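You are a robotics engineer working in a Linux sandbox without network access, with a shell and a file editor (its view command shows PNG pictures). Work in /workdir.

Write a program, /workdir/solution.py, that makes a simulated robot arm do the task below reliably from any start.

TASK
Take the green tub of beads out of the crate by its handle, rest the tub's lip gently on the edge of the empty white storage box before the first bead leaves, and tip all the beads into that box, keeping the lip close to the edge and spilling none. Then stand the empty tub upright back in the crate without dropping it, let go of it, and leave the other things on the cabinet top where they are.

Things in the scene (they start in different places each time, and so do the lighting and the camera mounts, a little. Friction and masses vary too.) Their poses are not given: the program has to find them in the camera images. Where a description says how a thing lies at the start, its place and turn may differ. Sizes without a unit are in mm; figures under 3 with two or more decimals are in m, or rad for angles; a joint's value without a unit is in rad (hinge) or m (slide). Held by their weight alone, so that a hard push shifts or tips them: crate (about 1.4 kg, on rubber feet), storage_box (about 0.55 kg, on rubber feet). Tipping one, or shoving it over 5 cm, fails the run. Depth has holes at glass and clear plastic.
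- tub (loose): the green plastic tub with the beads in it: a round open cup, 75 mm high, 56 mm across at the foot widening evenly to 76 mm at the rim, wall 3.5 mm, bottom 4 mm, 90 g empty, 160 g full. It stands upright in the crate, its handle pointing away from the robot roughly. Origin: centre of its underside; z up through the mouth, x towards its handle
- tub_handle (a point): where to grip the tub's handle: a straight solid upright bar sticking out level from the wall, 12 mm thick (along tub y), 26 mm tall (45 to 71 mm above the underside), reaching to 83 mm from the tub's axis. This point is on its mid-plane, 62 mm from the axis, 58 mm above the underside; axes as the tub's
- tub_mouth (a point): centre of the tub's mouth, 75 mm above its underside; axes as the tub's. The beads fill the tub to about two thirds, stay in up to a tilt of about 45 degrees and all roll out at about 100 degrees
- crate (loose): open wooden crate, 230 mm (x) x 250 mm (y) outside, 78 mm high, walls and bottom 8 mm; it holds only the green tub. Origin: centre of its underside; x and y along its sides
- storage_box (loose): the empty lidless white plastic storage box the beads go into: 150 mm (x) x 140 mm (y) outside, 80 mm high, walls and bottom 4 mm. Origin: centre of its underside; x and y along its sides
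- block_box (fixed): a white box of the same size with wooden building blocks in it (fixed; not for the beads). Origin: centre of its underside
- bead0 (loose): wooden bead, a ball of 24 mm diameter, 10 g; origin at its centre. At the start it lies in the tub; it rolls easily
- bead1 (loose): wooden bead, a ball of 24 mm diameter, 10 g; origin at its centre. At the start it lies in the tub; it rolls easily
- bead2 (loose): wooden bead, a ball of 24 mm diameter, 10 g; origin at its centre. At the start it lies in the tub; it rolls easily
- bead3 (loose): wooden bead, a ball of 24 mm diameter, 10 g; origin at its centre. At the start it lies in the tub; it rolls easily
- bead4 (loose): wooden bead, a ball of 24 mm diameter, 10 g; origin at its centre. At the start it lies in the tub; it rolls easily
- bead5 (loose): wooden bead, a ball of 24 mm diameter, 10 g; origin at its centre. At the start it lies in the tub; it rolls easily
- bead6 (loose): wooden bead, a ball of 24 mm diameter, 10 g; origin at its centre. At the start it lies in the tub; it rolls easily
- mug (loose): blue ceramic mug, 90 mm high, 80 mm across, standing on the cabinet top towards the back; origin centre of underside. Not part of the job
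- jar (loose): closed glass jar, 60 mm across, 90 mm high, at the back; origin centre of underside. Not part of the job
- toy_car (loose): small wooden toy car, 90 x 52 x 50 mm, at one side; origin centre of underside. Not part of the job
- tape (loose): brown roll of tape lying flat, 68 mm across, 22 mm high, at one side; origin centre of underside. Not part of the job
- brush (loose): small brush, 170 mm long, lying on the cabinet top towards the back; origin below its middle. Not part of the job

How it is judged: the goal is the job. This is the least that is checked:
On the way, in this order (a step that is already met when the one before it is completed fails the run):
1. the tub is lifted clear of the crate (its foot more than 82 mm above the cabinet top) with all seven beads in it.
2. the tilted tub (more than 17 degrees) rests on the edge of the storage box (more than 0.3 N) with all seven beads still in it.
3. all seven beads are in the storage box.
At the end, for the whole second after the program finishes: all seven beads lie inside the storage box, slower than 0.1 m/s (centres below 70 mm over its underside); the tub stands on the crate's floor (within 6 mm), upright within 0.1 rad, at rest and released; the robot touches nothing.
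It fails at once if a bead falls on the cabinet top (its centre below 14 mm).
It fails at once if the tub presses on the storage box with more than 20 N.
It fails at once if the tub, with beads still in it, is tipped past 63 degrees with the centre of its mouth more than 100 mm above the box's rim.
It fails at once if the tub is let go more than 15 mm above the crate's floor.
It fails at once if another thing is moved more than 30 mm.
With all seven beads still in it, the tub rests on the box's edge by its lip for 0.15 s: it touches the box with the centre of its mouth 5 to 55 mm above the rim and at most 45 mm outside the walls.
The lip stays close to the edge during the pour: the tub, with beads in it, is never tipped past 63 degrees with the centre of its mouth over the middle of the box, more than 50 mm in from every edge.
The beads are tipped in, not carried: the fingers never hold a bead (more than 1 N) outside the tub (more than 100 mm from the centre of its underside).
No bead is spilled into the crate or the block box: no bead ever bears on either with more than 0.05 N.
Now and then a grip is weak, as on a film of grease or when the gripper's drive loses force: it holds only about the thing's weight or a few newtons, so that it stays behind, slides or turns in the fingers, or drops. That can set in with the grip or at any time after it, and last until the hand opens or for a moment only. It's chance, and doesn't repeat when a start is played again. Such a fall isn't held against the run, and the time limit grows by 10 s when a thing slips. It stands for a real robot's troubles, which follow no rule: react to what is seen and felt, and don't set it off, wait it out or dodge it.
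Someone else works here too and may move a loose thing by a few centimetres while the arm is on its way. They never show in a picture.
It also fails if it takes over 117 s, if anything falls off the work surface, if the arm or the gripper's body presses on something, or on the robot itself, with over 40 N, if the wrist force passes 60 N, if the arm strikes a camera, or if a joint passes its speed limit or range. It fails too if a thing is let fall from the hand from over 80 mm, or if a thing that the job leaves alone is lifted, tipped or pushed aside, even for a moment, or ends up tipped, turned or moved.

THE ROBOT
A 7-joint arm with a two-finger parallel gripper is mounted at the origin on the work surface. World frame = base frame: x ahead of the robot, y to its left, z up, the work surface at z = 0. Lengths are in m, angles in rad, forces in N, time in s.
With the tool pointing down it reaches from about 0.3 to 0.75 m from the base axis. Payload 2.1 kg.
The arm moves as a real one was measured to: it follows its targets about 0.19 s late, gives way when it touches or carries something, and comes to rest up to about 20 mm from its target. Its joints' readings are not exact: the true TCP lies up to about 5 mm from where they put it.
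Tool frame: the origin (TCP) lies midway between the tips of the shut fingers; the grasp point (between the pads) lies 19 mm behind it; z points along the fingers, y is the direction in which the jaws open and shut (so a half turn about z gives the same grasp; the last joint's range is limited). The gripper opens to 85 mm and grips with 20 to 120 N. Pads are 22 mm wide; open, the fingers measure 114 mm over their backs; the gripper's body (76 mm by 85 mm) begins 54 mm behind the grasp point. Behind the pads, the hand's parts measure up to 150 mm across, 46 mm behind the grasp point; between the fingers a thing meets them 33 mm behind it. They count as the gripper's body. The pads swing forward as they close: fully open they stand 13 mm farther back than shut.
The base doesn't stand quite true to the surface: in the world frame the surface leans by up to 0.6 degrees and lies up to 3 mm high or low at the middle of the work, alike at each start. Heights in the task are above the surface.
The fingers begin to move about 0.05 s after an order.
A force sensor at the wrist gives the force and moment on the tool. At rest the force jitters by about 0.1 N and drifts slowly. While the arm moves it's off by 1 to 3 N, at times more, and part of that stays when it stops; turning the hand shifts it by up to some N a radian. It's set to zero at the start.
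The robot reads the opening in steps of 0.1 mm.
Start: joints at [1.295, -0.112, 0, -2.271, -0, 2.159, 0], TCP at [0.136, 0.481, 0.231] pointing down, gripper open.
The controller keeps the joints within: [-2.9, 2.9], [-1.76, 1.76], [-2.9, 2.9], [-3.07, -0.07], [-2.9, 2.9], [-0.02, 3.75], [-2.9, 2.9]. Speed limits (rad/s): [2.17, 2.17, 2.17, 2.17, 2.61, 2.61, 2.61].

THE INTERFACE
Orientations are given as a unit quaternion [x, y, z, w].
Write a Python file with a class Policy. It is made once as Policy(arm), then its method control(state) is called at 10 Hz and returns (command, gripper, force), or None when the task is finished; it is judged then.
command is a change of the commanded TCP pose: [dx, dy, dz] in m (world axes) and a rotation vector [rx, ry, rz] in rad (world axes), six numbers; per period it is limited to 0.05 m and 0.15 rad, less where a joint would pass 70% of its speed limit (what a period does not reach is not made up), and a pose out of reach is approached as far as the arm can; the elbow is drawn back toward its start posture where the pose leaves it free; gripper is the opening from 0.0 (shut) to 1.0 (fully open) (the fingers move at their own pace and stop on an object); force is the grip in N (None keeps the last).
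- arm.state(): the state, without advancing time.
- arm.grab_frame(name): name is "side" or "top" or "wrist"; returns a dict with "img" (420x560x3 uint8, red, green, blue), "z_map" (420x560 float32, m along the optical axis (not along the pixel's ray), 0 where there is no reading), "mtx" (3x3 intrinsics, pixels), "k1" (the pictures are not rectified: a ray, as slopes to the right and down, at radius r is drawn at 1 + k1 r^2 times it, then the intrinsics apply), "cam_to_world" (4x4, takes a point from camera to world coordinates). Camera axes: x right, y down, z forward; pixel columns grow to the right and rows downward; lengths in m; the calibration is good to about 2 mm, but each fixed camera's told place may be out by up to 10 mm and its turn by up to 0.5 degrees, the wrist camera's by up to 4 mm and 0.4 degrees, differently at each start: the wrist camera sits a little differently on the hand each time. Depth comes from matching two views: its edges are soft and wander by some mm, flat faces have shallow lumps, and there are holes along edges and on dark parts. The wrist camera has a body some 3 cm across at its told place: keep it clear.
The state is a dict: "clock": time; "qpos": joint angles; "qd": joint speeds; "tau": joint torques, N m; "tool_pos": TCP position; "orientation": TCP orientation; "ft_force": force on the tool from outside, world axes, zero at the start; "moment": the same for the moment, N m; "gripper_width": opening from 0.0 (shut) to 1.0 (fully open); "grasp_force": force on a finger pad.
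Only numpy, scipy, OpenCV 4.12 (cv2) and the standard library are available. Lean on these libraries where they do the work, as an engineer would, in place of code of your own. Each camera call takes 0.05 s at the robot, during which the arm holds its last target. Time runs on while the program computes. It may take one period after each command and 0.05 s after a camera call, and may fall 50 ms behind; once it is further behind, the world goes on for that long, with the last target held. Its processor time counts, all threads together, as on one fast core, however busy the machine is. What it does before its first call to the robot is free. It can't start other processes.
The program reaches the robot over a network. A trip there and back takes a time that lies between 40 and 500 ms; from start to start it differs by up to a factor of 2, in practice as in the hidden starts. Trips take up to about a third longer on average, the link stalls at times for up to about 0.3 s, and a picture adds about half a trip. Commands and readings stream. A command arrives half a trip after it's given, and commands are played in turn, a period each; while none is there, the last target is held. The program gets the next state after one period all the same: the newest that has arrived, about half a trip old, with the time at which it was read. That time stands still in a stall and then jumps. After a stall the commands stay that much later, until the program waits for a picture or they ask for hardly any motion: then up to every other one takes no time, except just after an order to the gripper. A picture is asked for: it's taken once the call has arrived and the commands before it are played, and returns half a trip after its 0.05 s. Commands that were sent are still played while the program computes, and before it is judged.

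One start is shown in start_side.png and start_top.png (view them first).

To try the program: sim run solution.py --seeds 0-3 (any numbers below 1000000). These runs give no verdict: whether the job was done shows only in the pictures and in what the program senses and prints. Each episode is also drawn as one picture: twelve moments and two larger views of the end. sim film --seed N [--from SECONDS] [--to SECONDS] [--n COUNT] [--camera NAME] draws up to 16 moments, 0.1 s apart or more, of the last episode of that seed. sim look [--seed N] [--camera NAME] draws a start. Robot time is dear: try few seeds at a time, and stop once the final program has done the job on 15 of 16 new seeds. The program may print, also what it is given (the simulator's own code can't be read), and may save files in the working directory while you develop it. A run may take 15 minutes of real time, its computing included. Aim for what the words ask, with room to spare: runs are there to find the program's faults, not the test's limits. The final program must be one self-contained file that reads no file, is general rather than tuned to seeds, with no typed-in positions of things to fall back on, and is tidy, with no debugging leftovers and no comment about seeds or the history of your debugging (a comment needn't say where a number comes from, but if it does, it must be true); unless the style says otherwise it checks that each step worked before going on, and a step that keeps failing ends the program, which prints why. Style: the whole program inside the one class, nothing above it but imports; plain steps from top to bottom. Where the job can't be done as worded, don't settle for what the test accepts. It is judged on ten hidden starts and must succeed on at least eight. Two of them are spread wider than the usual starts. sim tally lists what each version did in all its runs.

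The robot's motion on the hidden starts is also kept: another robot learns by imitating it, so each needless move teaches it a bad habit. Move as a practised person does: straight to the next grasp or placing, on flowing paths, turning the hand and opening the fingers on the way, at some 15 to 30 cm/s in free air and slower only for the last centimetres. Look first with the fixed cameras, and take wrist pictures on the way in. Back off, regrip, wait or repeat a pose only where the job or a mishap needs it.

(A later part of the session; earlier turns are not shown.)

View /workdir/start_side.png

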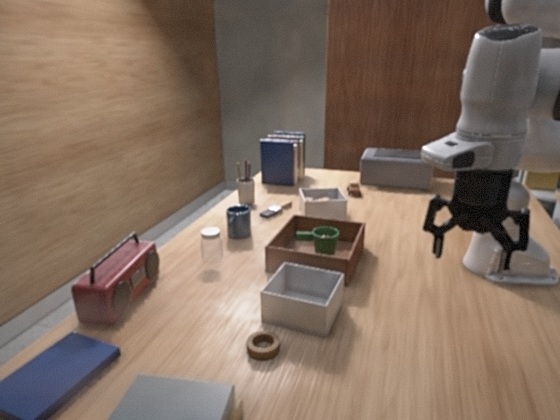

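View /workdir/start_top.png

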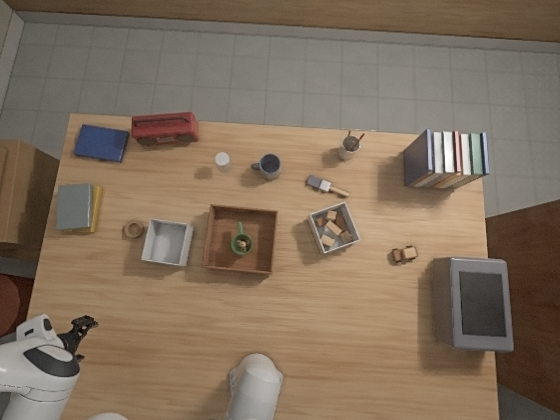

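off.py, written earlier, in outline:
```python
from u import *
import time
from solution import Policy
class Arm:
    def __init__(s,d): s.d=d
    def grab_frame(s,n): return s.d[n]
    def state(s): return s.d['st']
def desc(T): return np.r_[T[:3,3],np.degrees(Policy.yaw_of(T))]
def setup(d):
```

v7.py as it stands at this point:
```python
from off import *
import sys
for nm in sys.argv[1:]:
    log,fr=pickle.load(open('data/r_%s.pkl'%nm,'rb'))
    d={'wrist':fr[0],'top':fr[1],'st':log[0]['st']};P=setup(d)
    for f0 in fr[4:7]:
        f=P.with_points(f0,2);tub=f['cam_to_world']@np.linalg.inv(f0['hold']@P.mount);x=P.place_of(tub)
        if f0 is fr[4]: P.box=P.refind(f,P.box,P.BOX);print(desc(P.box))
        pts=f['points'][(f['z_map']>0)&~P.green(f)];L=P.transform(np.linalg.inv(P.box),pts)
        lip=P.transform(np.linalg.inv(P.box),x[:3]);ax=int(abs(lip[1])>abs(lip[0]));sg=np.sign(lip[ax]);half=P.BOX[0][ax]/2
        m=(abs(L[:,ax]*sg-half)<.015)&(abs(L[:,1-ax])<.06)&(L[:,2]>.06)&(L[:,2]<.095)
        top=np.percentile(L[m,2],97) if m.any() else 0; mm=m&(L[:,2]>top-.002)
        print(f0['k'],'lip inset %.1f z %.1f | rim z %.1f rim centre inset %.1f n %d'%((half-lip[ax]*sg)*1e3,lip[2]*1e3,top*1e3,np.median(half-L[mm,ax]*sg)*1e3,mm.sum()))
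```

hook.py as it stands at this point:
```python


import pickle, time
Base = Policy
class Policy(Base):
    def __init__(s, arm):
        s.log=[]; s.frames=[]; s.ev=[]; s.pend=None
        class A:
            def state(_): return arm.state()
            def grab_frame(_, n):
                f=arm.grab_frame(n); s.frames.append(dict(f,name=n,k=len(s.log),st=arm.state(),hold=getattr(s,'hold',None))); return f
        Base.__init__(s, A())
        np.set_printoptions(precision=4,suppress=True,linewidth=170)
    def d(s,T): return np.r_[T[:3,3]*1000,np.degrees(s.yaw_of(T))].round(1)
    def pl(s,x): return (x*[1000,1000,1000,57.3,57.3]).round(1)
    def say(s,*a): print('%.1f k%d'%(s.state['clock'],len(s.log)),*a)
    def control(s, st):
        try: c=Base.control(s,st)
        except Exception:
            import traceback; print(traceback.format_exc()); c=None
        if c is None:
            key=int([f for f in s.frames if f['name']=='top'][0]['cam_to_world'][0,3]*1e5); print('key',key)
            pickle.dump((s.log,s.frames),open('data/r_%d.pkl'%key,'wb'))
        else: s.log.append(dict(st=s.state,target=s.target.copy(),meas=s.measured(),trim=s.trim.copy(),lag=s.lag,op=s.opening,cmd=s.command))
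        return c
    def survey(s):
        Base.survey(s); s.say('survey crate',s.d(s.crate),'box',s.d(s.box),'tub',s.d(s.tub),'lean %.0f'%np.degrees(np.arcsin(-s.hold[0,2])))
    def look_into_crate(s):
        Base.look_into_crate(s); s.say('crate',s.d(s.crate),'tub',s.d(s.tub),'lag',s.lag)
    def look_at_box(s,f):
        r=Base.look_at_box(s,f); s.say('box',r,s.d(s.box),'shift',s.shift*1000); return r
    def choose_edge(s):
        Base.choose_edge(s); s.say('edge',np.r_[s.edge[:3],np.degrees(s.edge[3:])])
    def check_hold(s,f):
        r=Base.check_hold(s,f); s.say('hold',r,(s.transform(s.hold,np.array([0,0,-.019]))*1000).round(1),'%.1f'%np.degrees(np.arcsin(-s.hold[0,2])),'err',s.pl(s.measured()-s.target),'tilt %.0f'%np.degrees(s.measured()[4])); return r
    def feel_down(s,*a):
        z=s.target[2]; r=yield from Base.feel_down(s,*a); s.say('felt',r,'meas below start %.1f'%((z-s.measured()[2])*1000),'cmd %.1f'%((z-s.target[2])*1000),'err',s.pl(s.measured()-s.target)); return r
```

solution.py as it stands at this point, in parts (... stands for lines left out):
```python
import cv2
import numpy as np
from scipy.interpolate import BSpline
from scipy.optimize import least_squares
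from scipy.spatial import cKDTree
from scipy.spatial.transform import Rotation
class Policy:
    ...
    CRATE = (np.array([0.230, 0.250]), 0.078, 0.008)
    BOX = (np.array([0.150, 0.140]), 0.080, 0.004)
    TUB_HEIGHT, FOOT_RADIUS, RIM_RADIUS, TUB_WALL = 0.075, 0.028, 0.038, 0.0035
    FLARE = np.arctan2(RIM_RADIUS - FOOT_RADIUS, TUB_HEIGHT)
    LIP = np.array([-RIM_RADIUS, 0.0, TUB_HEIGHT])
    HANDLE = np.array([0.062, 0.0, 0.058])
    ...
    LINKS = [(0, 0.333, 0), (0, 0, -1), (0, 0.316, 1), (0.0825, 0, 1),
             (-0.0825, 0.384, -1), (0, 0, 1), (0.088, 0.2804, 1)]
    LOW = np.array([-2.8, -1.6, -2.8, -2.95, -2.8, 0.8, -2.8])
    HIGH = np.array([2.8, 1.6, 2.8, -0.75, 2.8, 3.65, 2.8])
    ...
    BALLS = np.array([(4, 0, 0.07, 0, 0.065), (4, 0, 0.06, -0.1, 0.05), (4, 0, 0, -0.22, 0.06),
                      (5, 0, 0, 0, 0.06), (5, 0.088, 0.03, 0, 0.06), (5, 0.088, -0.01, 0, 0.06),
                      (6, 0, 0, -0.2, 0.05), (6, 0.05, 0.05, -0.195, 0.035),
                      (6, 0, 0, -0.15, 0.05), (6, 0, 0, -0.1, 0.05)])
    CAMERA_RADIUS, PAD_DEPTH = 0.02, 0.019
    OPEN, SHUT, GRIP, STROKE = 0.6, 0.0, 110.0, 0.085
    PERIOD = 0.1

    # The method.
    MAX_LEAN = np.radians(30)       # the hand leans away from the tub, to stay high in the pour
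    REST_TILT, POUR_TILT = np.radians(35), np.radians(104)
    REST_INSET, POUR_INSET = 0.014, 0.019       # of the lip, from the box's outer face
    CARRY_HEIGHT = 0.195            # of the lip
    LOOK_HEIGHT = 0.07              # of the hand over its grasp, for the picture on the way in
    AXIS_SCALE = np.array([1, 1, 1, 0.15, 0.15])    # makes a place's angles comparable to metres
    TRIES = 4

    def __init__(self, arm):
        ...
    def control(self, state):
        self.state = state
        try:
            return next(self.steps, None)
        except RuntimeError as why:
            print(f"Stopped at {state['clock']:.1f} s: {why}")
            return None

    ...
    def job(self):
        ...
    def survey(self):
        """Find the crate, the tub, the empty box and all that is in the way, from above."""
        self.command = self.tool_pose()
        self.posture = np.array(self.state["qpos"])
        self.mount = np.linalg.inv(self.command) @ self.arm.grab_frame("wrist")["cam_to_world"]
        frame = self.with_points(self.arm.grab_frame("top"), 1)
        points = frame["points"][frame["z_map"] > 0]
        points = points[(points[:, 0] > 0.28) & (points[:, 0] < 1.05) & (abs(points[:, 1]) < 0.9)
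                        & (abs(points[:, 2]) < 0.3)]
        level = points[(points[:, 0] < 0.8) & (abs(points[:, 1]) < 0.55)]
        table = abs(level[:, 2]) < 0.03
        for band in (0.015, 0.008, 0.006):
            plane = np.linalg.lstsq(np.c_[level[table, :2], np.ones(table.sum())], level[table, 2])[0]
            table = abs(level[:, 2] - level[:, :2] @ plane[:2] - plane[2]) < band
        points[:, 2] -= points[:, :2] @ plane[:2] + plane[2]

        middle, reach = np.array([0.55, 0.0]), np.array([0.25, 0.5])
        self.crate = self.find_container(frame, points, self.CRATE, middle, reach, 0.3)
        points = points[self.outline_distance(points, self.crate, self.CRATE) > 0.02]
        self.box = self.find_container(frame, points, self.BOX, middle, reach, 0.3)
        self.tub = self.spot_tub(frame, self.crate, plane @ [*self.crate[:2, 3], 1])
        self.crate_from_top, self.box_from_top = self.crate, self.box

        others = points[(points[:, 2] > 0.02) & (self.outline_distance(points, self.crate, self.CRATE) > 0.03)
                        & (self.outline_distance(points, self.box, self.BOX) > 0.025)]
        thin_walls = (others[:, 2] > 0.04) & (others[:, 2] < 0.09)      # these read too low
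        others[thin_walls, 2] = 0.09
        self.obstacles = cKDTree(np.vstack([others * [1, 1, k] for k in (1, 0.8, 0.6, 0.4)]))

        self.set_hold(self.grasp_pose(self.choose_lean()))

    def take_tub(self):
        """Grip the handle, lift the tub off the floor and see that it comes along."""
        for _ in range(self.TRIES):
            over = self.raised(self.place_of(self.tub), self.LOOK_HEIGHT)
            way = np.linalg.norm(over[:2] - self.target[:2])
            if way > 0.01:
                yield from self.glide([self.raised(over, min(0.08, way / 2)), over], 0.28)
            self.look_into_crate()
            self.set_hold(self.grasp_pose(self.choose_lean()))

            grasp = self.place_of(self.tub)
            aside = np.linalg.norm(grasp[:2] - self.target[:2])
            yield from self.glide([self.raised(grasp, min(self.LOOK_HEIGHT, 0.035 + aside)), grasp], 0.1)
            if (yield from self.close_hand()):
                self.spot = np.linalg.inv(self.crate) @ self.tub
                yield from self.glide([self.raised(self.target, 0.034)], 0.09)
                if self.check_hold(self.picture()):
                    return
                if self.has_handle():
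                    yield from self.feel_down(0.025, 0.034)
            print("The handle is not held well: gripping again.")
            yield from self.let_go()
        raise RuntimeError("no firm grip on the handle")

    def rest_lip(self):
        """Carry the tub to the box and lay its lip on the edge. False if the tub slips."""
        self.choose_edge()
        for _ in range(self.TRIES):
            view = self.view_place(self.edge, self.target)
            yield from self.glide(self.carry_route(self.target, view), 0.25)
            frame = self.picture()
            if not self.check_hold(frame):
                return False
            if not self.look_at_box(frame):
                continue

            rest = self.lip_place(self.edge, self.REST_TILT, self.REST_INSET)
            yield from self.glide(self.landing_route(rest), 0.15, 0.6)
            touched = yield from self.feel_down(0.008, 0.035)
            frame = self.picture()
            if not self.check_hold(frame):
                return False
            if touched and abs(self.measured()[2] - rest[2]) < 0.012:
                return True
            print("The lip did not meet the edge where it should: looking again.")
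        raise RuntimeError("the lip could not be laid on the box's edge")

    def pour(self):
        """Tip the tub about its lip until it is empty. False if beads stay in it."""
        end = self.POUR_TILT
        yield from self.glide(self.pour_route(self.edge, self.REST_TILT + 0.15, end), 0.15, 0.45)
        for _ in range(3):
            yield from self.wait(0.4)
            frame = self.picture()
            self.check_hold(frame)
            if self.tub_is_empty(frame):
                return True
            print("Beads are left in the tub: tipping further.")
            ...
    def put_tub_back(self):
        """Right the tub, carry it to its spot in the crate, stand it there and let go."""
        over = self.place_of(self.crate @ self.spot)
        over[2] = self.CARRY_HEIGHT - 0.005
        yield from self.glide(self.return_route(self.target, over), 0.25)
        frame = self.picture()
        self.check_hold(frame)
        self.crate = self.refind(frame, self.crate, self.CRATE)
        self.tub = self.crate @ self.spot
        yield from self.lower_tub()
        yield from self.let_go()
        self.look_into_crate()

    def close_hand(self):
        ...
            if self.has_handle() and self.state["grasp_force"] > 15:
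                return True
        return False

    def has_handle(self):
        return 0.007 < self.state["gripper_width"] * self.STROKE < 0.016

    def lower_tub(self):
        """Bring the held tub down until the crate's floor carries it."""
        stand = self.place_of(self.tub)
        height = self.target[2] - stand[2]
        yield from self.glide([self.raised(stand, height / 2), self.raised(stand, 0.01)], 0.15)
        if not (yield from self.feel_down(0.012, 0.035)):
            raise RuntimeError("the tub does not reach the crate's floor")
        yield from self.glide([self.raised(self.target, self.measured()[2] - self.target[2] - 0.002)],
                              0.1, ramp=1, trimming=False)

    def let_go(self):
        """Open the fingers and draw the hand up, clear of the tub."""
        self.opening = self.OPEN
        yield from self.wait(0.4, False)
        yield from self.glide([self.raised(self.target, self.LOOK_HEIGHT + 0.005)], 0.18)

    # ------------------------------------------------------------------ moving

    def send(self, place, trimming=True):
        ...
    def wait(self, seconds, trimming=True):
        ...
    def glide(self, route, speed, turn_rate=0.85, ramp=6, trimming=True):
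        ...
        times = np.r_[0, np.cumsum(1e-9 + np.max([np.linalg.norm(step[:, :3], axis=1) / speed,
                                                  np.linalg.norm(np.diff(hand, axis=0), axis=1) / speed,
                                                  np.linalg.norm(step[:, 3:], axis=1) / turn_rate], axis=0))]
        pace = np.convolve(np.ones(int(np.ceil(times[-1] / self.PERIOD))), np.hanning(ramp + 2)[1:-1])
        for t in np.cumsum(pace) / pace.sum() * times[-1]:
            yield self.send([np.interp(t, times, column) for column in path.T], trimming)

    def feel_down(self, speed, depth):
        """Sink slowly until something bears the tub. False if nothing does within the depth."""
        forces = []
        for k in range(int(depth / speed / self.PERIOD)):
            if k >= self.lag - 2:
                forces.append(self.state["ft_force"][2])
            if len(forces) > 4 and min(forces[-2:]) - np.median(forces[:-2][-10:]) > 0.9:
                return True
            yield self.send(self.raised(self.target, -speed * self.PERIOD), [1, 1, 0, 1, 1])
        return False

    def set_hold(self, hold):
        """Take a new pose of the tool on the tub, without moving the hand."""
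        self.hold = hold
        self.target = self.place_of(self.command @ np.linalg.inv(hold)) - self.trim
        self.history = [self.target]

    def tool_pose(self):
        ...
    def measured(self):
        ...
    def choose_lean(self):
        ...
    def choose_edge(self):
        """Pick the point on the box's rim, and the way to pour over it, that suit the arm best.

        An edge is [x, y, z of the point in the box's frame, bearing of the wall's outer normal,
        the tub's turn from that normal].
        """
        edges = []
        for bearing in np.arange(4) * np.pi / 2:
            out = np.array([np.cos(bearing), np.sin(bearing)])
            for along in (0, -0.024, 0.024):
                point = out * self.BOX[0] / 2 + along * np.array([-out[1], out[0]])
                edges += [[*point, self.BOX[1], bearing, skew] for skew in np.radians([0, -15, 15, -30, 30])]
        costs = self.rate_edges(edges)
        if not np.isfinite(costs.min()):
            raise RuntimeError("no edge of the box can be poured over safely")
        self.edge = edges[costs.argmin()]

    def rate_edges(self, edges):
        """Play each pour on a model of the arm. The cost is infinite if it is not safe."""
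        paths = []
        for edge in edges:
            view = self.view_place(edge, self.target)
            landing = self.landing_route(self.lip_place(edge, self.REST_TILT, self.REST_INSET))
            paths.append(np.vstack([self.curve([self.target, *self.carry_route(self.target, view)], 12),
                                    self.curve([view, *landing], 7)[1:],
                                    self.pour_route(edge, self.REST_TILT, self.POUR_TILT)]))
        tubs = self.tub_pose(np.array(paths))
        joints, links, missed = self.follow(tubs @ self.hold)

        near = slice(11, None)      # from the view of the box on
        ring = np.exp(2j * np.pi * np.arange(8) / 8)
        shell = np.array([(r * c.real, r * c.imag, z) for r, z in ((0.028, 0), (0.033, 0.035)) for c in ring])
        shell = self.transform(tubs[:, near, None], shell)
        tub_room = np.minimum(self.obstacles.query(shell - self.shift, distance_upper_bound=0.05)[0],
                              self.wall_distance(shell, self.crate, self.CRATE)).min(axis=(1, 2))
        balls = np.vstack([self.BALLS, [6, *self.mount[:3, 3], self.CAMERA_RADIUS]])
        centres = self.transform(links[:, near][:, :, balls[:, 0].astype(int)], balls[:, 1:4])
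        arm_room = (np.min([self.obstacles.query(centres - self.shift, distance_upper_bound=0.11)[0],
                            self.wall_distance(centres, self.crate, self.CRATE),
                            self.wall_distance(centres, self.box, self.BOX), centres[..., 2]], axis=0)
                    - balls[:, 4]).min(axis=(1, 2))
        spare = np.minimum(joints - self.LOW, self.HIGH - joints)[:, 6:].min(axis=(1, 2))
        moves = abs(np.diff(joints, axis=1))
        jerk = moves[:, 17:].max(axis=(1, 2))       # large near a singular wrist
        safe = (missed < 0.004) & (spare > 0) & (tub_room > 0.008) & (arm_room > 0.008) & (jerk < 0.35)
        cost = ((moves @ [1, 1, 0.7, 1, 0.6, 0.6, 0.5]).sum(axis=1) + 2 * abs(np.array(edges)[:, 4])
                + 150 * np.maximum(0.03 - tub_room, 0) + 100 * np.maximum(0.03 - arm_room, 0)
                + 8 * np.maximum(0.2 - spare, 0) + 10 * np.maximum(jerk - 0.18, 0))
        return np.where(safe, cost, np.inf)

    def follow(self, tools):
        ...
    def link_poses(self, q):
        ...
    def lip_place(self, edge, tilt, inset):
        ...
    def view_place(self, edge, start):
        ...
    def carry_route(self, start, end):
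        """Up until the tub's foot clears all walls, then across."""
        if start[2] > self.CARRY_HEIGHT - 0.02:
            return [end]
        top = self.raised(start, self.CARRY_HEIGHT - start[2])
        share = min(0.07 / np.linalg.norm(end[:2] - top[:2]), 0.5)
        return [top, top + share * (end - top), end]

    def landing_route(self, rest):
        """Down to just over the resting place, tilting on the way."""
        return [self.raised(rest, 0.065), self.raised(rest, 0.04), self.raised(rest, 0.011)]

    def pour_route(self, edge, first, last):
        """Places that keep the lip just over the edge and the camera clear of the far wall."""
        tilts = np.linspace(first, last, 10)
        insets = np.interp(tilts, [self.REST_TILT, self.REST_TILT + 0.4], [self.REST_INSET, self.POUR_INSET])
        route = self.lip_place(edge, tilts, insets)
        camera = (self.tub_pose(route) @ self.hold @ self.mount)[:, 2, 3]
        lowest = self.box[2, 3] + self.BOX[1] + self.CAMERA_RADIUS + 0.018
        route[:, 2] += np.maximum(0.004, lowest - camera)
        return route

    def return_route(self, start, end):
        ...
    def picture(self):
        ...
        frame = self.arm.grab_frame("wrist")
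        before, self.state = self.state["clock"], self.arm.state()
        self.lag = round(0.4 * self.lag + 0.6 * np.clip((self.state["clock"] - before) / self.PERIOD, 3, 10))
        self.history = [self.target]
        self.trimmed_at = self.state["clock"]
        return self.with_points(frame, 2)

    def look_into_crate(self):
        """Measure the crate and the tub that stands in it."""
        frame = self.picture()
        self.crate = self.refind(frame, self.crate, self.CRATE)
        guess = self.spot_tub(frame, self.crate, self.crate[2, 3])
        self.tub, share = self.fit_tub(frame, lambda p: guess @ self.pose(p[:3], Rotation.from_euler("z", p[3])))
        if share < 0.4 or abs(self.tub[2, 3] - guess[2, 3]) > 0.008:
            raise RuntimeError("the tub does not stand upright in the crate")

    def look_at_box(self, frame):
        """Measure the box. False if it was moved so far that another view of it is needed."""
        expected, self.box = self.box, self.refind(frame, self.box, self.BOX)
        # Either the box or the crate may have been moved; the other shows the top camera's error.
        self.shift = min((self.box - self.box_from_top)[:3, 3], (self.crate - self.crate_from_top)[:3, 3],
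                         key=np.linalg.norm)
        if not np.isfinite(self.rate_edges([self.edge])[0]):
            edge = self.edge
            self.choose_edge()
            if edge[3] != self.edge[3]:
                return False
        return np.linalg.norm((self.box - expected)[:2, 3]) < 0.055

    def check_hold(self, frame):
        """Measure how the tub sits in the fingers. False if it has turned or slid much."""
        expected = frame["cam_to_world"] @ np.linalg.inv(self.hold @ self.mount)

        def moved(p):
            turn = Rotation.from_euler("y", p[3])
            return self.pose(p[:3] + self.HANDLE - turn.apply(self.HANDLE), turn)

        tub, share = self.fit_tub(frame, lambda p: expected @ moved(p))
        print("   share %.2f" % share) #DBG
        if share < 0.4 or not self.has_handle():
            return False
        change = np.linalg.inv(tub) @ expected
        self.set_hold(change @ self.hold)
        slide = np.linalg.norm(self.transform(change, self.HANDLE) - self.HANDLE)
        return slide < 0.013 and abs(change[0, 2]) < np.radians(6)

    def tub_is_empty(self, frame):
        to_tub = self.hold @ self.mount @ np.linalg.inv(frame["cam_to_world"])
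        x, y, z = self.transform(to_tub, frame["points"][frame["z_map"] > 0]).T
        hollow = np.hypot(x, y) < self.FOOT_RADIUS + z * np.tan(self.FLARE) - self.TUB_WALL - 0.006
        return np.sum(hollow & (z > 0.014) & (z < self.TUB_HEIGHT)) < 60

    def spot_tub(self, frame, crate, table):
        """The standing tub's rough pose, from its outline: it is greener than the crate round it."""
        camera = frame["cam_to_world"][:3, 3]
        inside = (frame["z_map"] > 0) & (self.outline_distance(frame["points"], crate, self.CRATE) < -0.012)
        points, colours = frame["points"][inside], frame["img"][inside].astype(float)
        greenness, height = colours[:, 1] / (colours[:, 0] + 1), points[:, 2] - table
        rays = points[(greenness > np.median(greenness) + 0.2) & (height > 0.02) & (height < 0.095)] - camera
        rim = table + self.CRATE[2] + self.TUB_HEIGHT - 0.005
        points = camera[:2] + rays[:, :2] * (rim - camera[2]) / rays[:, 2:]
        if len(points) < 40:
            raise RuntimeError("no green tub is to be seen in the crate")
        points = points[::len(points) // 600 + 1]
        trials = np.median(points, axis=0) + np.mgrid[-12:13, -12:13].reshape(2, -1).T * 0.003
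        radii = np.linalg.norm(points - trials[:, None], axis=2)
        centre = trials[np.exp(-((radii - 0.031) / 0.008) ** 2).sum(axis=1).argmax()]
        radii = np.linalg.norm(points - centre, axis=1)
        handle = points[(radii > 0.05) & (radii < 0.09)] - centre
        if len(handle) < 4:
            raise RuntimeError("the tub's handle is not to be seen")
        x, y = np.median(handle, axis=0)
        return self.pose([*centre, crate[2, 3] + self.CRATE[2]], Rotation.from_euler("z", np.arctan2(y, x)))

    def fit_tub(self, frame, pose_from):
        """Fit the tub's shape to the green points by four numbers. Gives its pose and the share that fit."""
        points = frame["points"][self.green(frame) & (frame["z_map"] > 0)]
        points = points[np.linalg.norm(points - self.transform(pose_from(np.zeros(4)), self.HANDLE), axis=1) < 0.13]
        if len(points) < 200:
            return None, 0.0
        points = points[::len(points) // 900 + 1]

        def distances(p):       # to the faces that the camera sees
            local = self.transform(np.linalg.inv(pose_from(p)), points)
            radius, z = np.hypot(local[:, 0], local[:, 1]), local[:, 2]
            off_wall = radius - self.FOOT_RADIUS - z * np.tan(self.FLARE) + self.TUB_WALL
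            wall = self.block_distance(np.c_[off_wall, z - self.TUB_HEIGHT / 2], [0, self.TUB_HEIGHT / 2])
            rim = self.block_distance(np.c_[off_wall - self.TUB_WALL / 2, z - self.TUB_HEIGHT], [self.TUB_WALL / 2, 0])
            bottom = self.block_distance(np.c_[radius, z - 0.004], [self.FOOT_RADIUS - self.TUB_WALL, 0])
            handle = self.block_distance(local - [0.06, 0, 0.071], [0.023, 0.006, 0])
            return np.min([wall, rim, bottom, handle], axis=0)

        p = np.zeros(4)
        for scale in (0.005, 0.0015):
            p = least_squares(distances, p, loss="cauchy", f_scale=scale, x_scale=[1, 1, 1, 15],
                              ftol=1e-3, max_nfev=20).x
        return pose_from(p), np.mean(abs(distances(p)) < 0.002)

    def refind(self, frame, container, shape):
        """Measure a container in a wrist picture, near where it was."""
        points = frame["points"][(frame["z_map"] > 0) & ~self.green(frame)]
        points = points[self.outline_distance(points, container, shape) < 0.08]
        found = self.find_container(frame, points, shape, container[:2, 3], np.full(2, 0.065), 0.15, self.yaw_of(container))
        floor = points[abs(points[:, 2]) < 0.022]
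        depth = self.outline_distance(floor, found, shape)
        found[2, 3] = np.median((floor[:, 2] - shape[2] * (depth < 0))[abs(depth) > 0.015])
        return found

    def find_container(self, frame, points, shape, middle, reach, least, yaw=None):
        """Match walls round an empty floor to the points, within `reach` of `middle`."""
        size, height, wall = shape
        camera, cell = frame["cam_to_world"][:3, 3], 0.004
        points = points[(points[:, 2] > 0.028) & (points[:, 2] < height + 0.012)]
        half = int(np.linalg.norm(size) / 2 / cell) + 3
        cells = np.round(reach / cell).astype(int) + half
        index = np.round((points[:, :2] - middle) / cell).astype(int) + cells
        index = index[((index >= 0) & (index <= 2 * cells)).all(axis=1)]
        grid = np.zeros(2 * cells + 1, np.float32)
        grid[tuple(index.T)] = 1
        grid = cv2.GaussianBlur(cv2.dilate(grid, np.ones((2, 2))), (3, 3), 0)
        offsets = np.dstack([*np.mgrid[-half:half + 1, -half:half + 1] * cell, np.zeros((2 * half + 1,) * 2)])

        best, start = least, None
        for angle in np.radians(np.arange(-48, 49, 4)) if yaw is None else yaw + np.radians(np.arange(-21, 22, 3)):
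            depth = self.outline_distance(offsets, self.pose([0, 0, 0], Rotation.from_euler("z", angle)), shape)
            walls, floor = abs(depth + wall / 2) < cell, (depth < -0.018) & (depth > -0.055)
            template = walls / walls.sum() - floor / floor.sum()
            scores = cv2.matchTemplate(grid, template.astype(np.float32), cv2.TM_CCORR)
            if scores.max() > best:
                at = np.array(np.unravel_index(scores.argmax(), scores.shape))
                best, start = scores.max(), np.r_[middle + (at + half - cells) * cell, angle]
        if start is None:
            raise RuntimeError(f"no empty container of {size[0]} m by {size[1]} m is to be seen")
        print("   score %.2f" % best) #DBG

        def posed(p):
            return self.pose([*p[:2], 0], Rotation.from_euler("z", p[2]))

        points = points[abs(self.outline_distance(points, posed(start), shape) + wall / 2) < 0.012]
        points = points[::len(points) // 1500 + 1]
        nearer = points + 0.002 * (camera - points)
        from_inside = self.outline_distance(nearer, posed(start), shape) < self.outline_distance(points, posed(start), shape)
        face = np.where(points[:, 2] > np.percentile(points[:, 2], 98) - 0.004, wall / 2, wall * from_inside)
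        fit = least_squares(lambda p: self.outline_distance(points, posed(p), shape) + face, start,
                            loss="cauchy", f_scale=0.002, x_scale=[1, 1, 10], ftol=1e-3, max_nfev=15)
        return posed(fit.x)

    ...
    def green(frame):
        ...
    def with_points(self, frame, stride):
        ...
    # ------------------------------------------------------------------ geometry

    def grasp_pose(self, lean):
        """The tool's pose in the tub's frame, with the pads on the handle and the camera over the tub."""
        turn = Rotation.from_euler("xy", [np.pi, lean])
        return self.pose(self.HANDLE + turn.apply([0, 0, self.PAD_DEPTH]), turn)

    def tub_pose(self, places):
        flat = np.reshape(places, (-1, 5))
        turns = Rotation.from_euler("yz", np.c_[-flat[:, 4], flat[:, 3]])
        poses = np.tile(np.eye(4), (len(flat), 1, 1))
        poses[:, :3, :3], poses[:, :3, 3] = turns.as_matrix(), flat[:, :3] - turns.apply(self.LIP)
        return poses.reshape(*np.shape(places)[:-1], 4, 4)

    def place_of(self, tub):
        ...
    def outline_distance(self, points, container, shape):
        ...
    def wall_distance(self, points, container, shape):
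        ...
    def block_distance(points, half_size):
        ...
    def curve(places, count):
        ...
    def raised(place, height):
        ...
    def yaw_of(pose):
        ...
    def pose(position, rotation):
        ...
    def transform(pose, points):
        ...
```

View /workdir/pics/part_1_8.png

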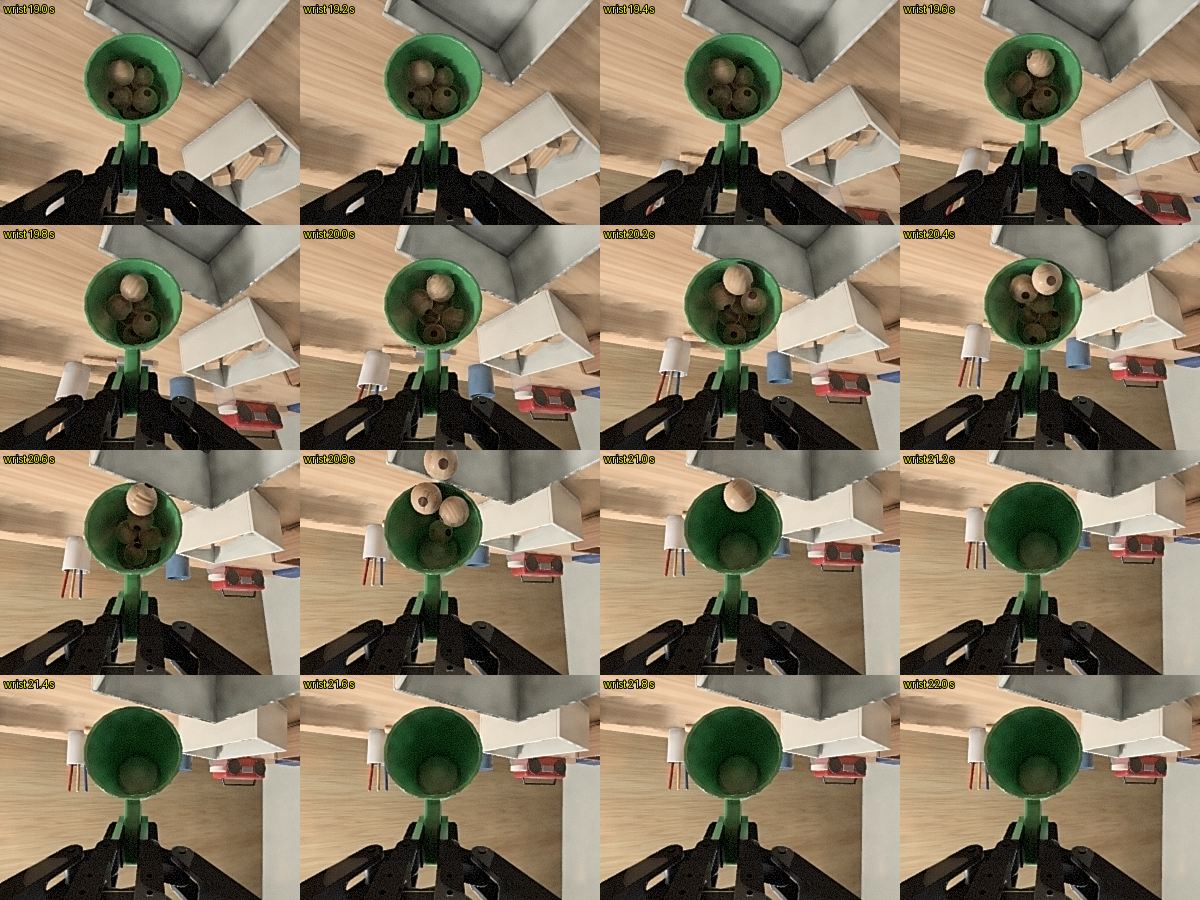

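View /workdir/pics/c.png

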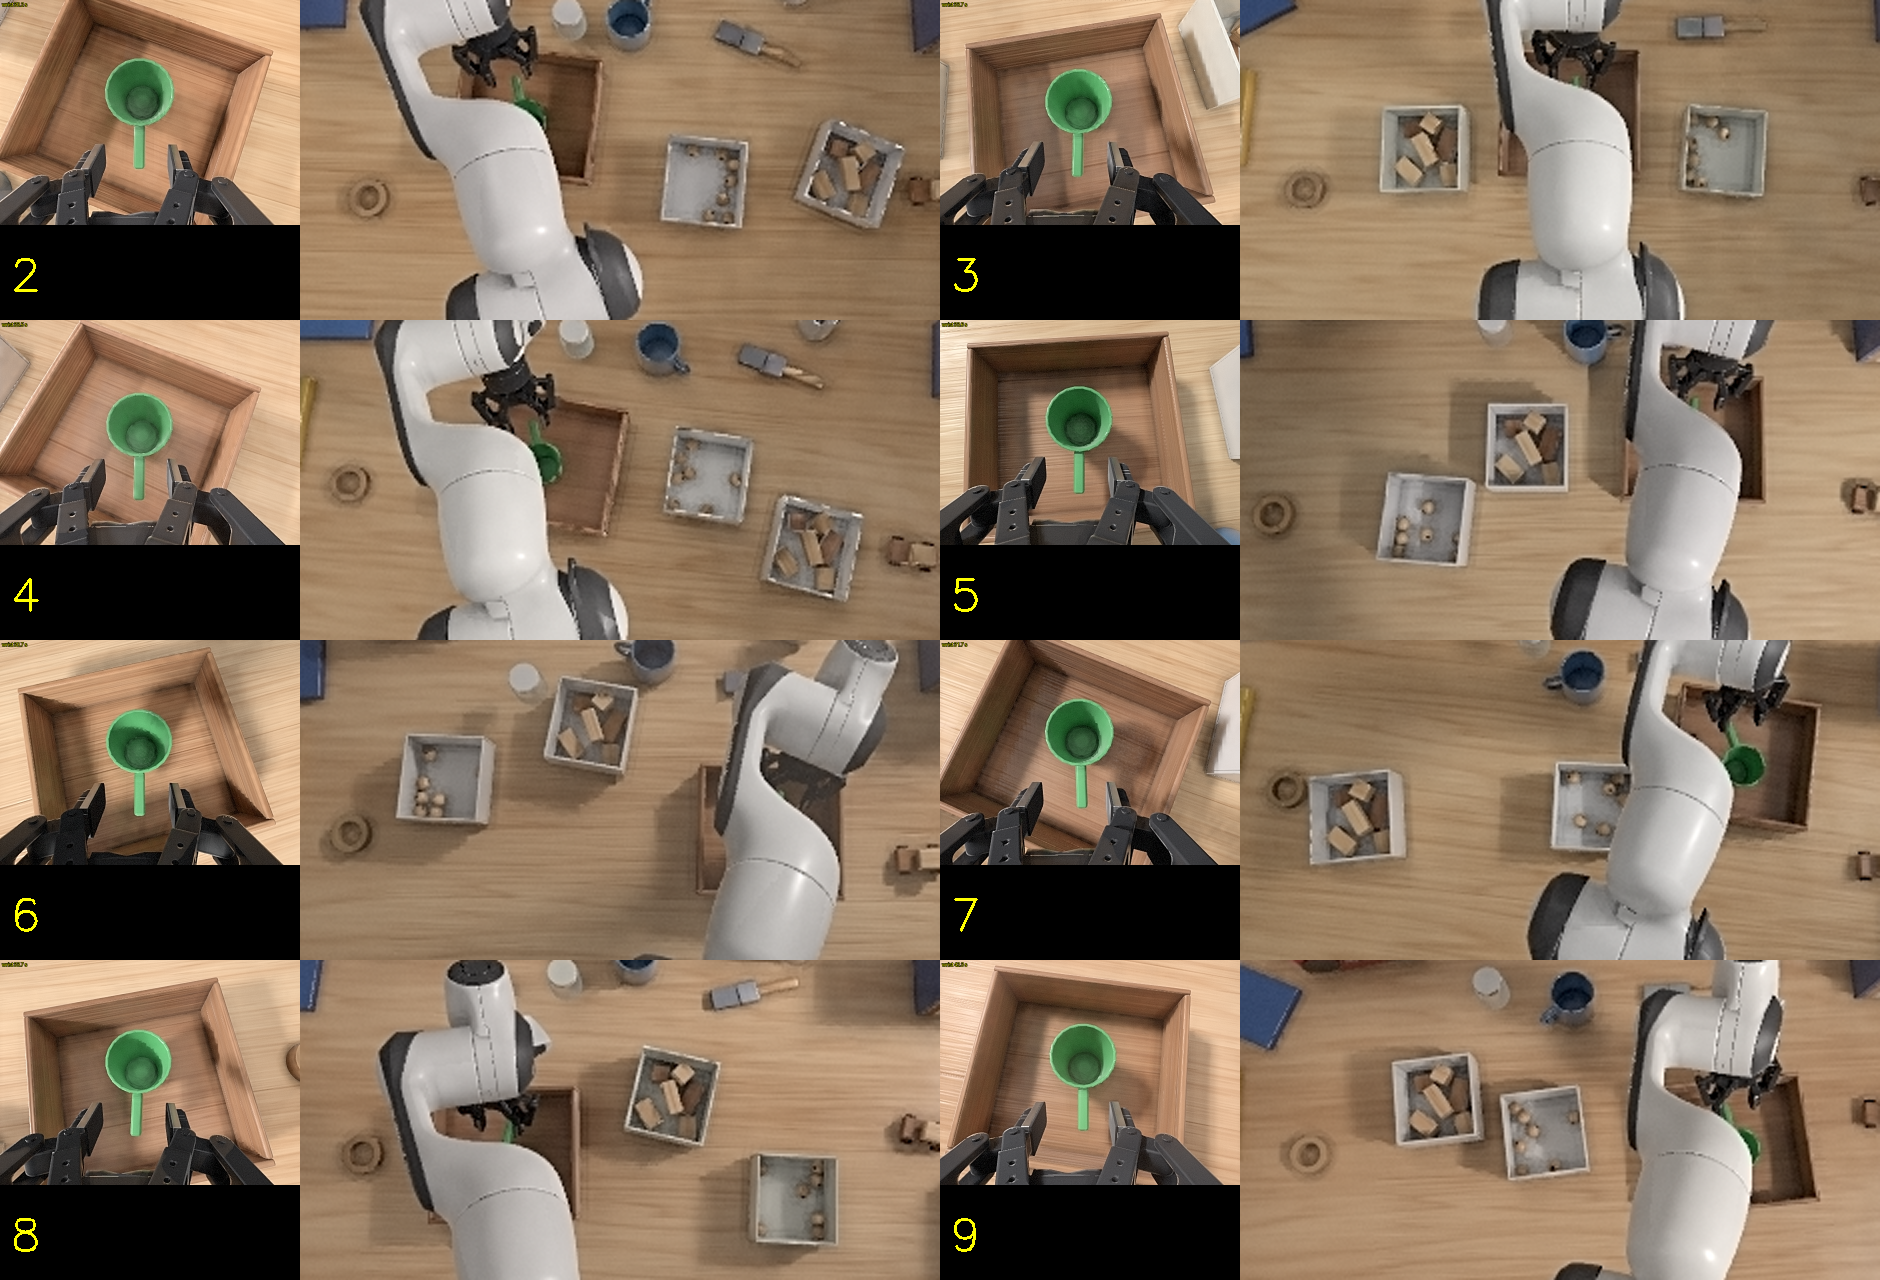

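```bash
cd /workdir; python3 - <<'E'
s=open('solution.py').read()
def rep(a,b):
    global s
    assert s.count(a)==1,(a,s.count(a)); s=s.replace(a,b)
def sec(a,b,new):
    global s
    i=s.index(a);j=s.index(b,i);s=s[:i]+new+s[j:]
rep("0.014, 0.019","0.014, 0.021")
sec('    def rest_lip','    def pour(','''    def rest_lip(self):
        """Carry the tub to the box and lay its lip on the edge. False if the tub slips."""
        self.choose_edge()
        box_known = False
        for _ in range(2 * self.TRIES):
            if not box_known:
                view = self.view_place(self.edge, self.target)
                yield from self.glide(self.carry_route(self.target, view), 0.25)
                frame = self.picture()
                if not self.check_hold(frame):
                    return False
                box_known = self.look_at_box(frame)
                continue

            landing = self.landing_route(self.edge)
            yield from self.glide(landing, 0.17, 0.7)
            unloaded = yield from self.feel(self.onto_edge(self.edge), 0.011, 0.03)
            frame = self.picture()
            if not self.check_hold(frame):
                return False
            box_known = self.look_at_box(frame)
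            lip = self.transform(self.held_tub(frame), self.LIP)
            inset = -self.outline_distance(lip, self.box, self.BOX)
            if box_known and unloaded is not None and self.pressure(unloaded) > 1.3 and 0.003 < inset < 0.026:
                return True
            print("The lip is not resting on the edge: laying it down again.")
        raise RuntimeError("the lip could not be laid on the box's edge")

''')
rep("yield from self.feel_down(0.025, 0.034)","yield from self.feel(self.DOWN, 0.025, 0.034)")
rep("    TRIES = 4\n","    DOWN = np.array([0.0, 0.0, -1.0])\n    TRIES = 4\n")
sec('    def lower_tub','    def let_go','''    def lower_tub(self):
        """Bring the held tub down until the crate's floor carries it, and ease off."""
        # A tub that has turned in the fingers is set down tilted, and settles when they open.
        tilt = np.clip(np.arctan2(-self.hold[0, 2], -self.hold[2, 2]) - self.choose_lean() - 0.1, 0, 0.4)
        stand = self.place_of(self.tub @ self.turn_about([-self.FOOT_RADIUS, 0, 0], -tilt))
        height = self.target[2] - stand[2]
        yield from self.glide([self.raised(stand, height / 2), self.raised(stand, 0.007)], 0.17)
        if (yield from self.feel(self.DOWN, 0.013, 0.03)) is None:
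            if self.measured()[2] > stand[2] + 0.004:
                raise RuntimeError("the tub does not reach the crate's floor")
        eased = self.raised(self.target, self.measured()[2] - self.target[2] - 0.002)
        yield from self.glide([eased], 0.1, ramp=1, trimming=False)

''')
sec('    def feel_down','    def set_hold','''    def feel(self, direction, speed, depth):
        """Creep on until something bears the tub. Gives the load felt before that, or None."""
        start, loads = self.target, []
        for k in range(int(depth / speed / self.PERIOD)):
            arrived = np.linalg.norm(((self.measured() - start) * self.AXIS_SCALE)[2:]) < 0.005
            if (loads or arrived or k > self.lag + 4) and self.state["clock"] > self.trimmed_at:
                loads.append(self.load())
            if len(loads) > 4:
                unloaded = np.median(loads[:-2][-12:], axis=0)
                if min(self.pressure(unloaded, load) for load in loads[-2:]) > 1.1:
                    return unloaded
            yield self.send(self.target + np.r_[direction * speed * self.PERIOD, 0, 0], [1, 1, 0, 1, 1])
        return None

    def load(self):
        """The upward force, and the moment about the jaws' axis."""
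        return np.array([self.state["ft_force"][2], self.tool_pose()[:3, 1] @ self.state["moment"]])

    def pressure(self, unloaded, load=None):
        """About the force on the tub, in N. The moment is the steadier of the two readings."""
        force, moment = (self.load() if load is None else load) - unloaded
        return 0.7 * force + abs(moment) / 0.2

''')
rep('''            landing = self.landing_route(self.lip_place(edge, self.REST_TILT, self.REST_INSET))
''','')
rep("self.curve([view, *landing], 7)","self.curve([view, *self.landing_route(edge)], 7)")
rep('''            landing = self.landing_route(self.edge)
            yield from self.glide(landing, 0.17, 0.7)
''','''            yield from self.glide(self.landing_route(self.edge), 0.17, 0.7)
''')
sec('    def landing_route','    def pour_route','''    def landing_route(self, edge):
        """Down to just short of the resting place, tilting on the way."""
        near = self.lip_place(edge, self.REST_TILT, self.REST_INSET) - np.r_[0.006 * self.onto_edge(edge), 0, 0]
        return [self.raised(near, 0.06), self.raised(near, 0.03), near]

    def onto_edge(self, edge):
        """Down and a little inward, so that the sloping wall does not slide off the edge."""
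        bearing = edge[3] + self.yaw_of(self.box)
        return np.array([-0.35 * np.cos(bearing), -0.35 * np.sin(bearing), -0.94])

''')
rep("for along in (0, -0.024, 0.024)","for along in (0, -0.022, 0.022)")
rep('''+ 2 * abs(np.array(edges)[:, 4])
''','''+ 3 * abs(skews) + 25 * off_centre
''')
rep('''        safe = (missed''','''        skews, off_centre = np.array(edges)[:, 4], abs(np.array(edges)[:, :2]).min(axis=1)
        safe = (missed''')
sec('    def look_at_box','    def spot_tub','''    def look_at_box(self, frame):
        """Measure the box. False if it has to be viewed again, from another place."""
        found = self.refind(frame, self.box, self.BOX)
        if found is None:
            return False
        moved, self.box = np.linalg.norm((found - self.box)[:2, 3]), found
        # Either the box or the crate may have been moved; the other shows the top camera's error.
        self.shift = min((self.box - self.box_from_top)[:3, 3], (self.crate - self.crate_from_top)[:3, 3],
                         key=np.linalg.norm)
        bearing = self.edge[3]
        if moved > 0.008 and not np.isfinite(self.rate_edges([self.edge])[0]):
            self.choose_edge()
        return moved < 0.055 and self.edge[3] == bearing

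    def check_hold(self, frame):
        """Measure how the tub sits in the fingers. False if it has turned or slid much."""
        expected = self.held_tub(frame)
        for turn in (0, 0.4, -0.4, 0.8, 1.2):
            tub, share = self.fit_tub(frame, lambda p: expected @ self.turn_about(self.HANDLE, p[3] - turn, p[:3]))
            if share > 0.6 and self.has_handle():
                change = np.linalg.inv(tub) @ expected
                self.set_hold(change @ self.hold)
                slide = np.linalg.norm(self.transform(change, self.HANDLE) - self.HANDLE)
                return slide < 0.013 and abs(change[0, 2]) < np.radians(6)
        return False

    def held_tub(self, frame):
        return frame["cam_to_world"] @ np.linalg.inv(self.hold @ self.mount)

    def tub_is_empty(self, frame):
        x, y, z = self.transform(np.linalg.inv(self.held_tub(frame)), frame["points"][frame["z_map"] > 0]).T
        hollow = np.hypot(x, y) < self.FOOT_RADIUS + z * np.tan(self.FLARE) - self.TUB_WALL - 0.006
        return np.sum(hollow & (z > 0.014) & (z < self.TUB_HEIGHT)) < 60

''')
sec('    def refind','        floor = points[abs','''    def refind(self, frame, container, shape):
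        """Measure a container in a wrist picture, near where it was. None if it is not seen."""
        local = self.transform(np.linalg.inv(self.held_tub(frame)), frame["points"])
        tub = self.green(frame) | (np.hypot(local[..., 0], local[..., 1]) < self.RIM_RADIUS) & (local[..., 2] > 0)
        points = frame["points"][(frame["z_map"] > 0) & (cv2.dilate(tub.astype(np.uint8), np.ones((5, 5))) == 0)]
        points = points[self.outline_distance(points, container, shape) < 0.08]
        found = self.find_container(frame, points, shape, container[:2, 3], np.full(2, 0.065), 0.15, self.yaw_of(container))
        if found is None:
            return None
''')
rep('''            raise RuntimeError(f"no empty container of {size[0]} m by {size[1]} m is to be seen")
''','''            return None
''')
rep('''        points = points[self.outline_distance(points, self.crate, self.CRATE) > 0.02]
        self.box = self.find_container(frame, points, self.BOX, middle, reach, 0.3)
''','''        if self.crate is None:
            raise RuntimeError("the crate is not to be seen")
        points = points[self.outline_distance(points, self.crate, self.CRATE) > 0.02]
        self.box = self.find_container(frame, points, self.BOX, middle, reach, 0.3)
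        if self.box is None:
            raise RuntimeError("the empty box is not to be seen")
''')
rep('''        frame = self.picture()
        self.crate = self.refind(frame, self.crate, self.CRATE)
        guess =''','''        frame = self.picture()
        self.look_at_crate(frame)
        guess =''')
rep('''        self.crate = self.refind(frame, self.crate, self.CRATE)
        self.tub = self.crate @ self.spot''','''        self.look_at_crate(frame)
        self.tub = self.crate @ self.spot''')
rep('''    def look_into_crate(self):''','''    def look_at_crate(self, frame):
        self.crate = self.refind(frame, self.crate, self.CRATE)
        if self.crate is None:
            raise RuntimeError("the crate is not near where it was")

    def look_into_crate(self):''')
rep('''    def tub_pose(self, places):''','''    def turn_about(self, pivot, pitch, slide=(0, 0, 0)):
        turn = Rotation.from_euler("y", pitch)
        return self.pose(np.add(pivot, slide) - turn.apply(pivot), turn)

    def tub_pose(self, places):''')
rep('''            scores = cv2.matchTemplate(grid, template.astype(np.float32), cv2.TM_CCORR)
''','''            scores = cv2.matchTemplate(grid, template.astype(np.float32), cv2.TM_CCORR) - 0.03 * astray
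''')
rep('''        best, start = least, None
''','''        # Where little of the walls is in view, the nearest of the matches wins.
        astray = np.hypot(*np.meshgrid(*(np.linspace(-1, 1, 2 * (n - half) + 1) for n in cells), indexing="ij"))
        best, start = least, None
''')
rep('''lambda p: self.outline_distance(points, posed(p), shape) + face, start,
''','''lambda p: np.r_[self.outline_distance(points, posed(p), shape) + face, p[:2] - start[:2]], start,
''')
open('solution.py','w').write(s)
h=open('hook.py').read()
i=h.index('    def feel_down')
h=h[:i]+'''    def feel(s,*a):
        z=s.target[2]; r=yield from Base.feel(s,*a); s.unl=r; s.say('felt',r is not None,'meas below start %.1f'%((z-s.measured()[2])*1000),'cmd %.1f'%((z-s.target[2])*1000),'err',s.pl(s.measured()-s.target)); return r
'''
h=h.replace("'shift',s.shift*1000); return r","""'shift',(s.shift*1000).round(1),'inset %.1f'%(-1000*s.outline_distance(s.transform(s.held_tub(f),s.LIP),s.box,s.BOX)),'lip h %.1f'%(1000*(s.transform(s.held_tub(f),s.LIP)[2]-s.box[2,3]-.08)),'press', None if getattr(s,'unl',None) is None else (round(s.pressure(s.unl),1),s.load()-s.unl)); return r""")
open('hook.py','w').write(h)
E
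cat > v7.py <<'E'
from off import *
import sys
for p in sorted(glob.glob('data/r_*.pkl')):
    log,fr=pickle.load(open(p,'rb'))
    d={'wrist':fr[0],'top':fr[1],'st':log[0]['st']};P=setup(d);print(p)
    for f0 in fr[4:6]:
        f=P.with_points(f0,2);P.hold=f0['hold'];b=P.refind(f,P.box,P.BOX)
        if b is None: print('none');continue
        lip=P.transform(P.held_tub(f),P.LIP)
        print(((b-P.box)[:3,3]*1e3).round(1),'%.1f'%np.degrees(P.yaw_of(b)-P.yaw_of(P.box)),'inset %.1f h %.1f'%(-1e3*P.outline_distance(lip,b,P.BOX),1e3*(lip[2]-b[2,3]-.08)));P.box=b
E
python3 v7.py | paste - - - - - - -
```

```text
   score 0.86	   score 0.69	data/r_34226.pkl	   score 0.65	[ 3.  -1.2 -3.6] -1.4 inset 2.9 h 114.6	   score 0.30	[-2.9 -3.5  1.8] -0.4 inset 6.8 h 6.9
   score 0.78	   score 0.89	data/r_34412.pkl	   score 0.58	[  2.3 -19.4 -11.1] -1.0 inset 32.8 h 124.7	   score 0.33	[2.8 3.2 4.2] 0.1 inset 2.2 h 4.0
   score 0.88	   score 0.69	data/r_34749.pkl	   score 0.64	[ -0.  -11.3 -10.1] -1.6 inset 12.8 h 122.0	   score 0.28	[1.3 1.7 1.7] 0.8 inset 8.4 h 10.3
   score 0.85	   score 0.80	data/r_35800.pkl	   score 0.67	[-0.3 -2.2 -3.5] -0.4 inset 59.0 h 117.4	   score 0.28	[-1.   5.   1.3] 0.4 inset 6.2 h 10.7
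   score 0.87	   score 0.65	data/r_35886.pkl	   score 0.65	[-3.9 -1.3 -7.4] -1.2 inset -4.1 h 120.5	   score 0.30	[ 13.5 -10.5   3.6] 0.0 inset 2.5 h 2.1
   score 0.87	   score 0.60	data/r_35996.pkl	   score 0.62	[-10.5 -17.3  -3.8] 1.7 inset 26.6 h 117.6	   score 0.31	[21.8 17.4  2.2] -0.0 inset -2.0 h -2.6
   score 0.82	   score 0.75	data/r_36751.pkl	   score 0.62	[-3.9 -2.1  2.8] -1.4 inset 20.3 h 111.8	   score 0.32	[-3.  -3.8 -1.7] -0.4 inset 3.3 h 3.2
   score 0.82	   score 0.81	data/r_37248.pkl	   score 0.63	[-19.9  19.1  -9.8] -0.0 inset -3.7 h 120.5	   score 0.30	[3.3 4.5 4.4] 0.3 inset 4.3 h 4.0
   score 0.88	   score 0.74	data/r_37742.pkl	   score 0.53	[ 5.2 -0.5 -5.6] -0.1 inset 50.2 h 123.7	   score 0.33	[-2.5  1.9  0.9] -0.4 inset 6.0 h 11.5
   score 0.81	   score 0.86	data/r_38309.pkl	   score 0.71	[ 5.9 -6.8 -1.5] -2.2 inset -0.8 h 112.9	   score 0.27	[-0.3  5.4  3.5] 0.6 inset 7.5 h 31.5
```

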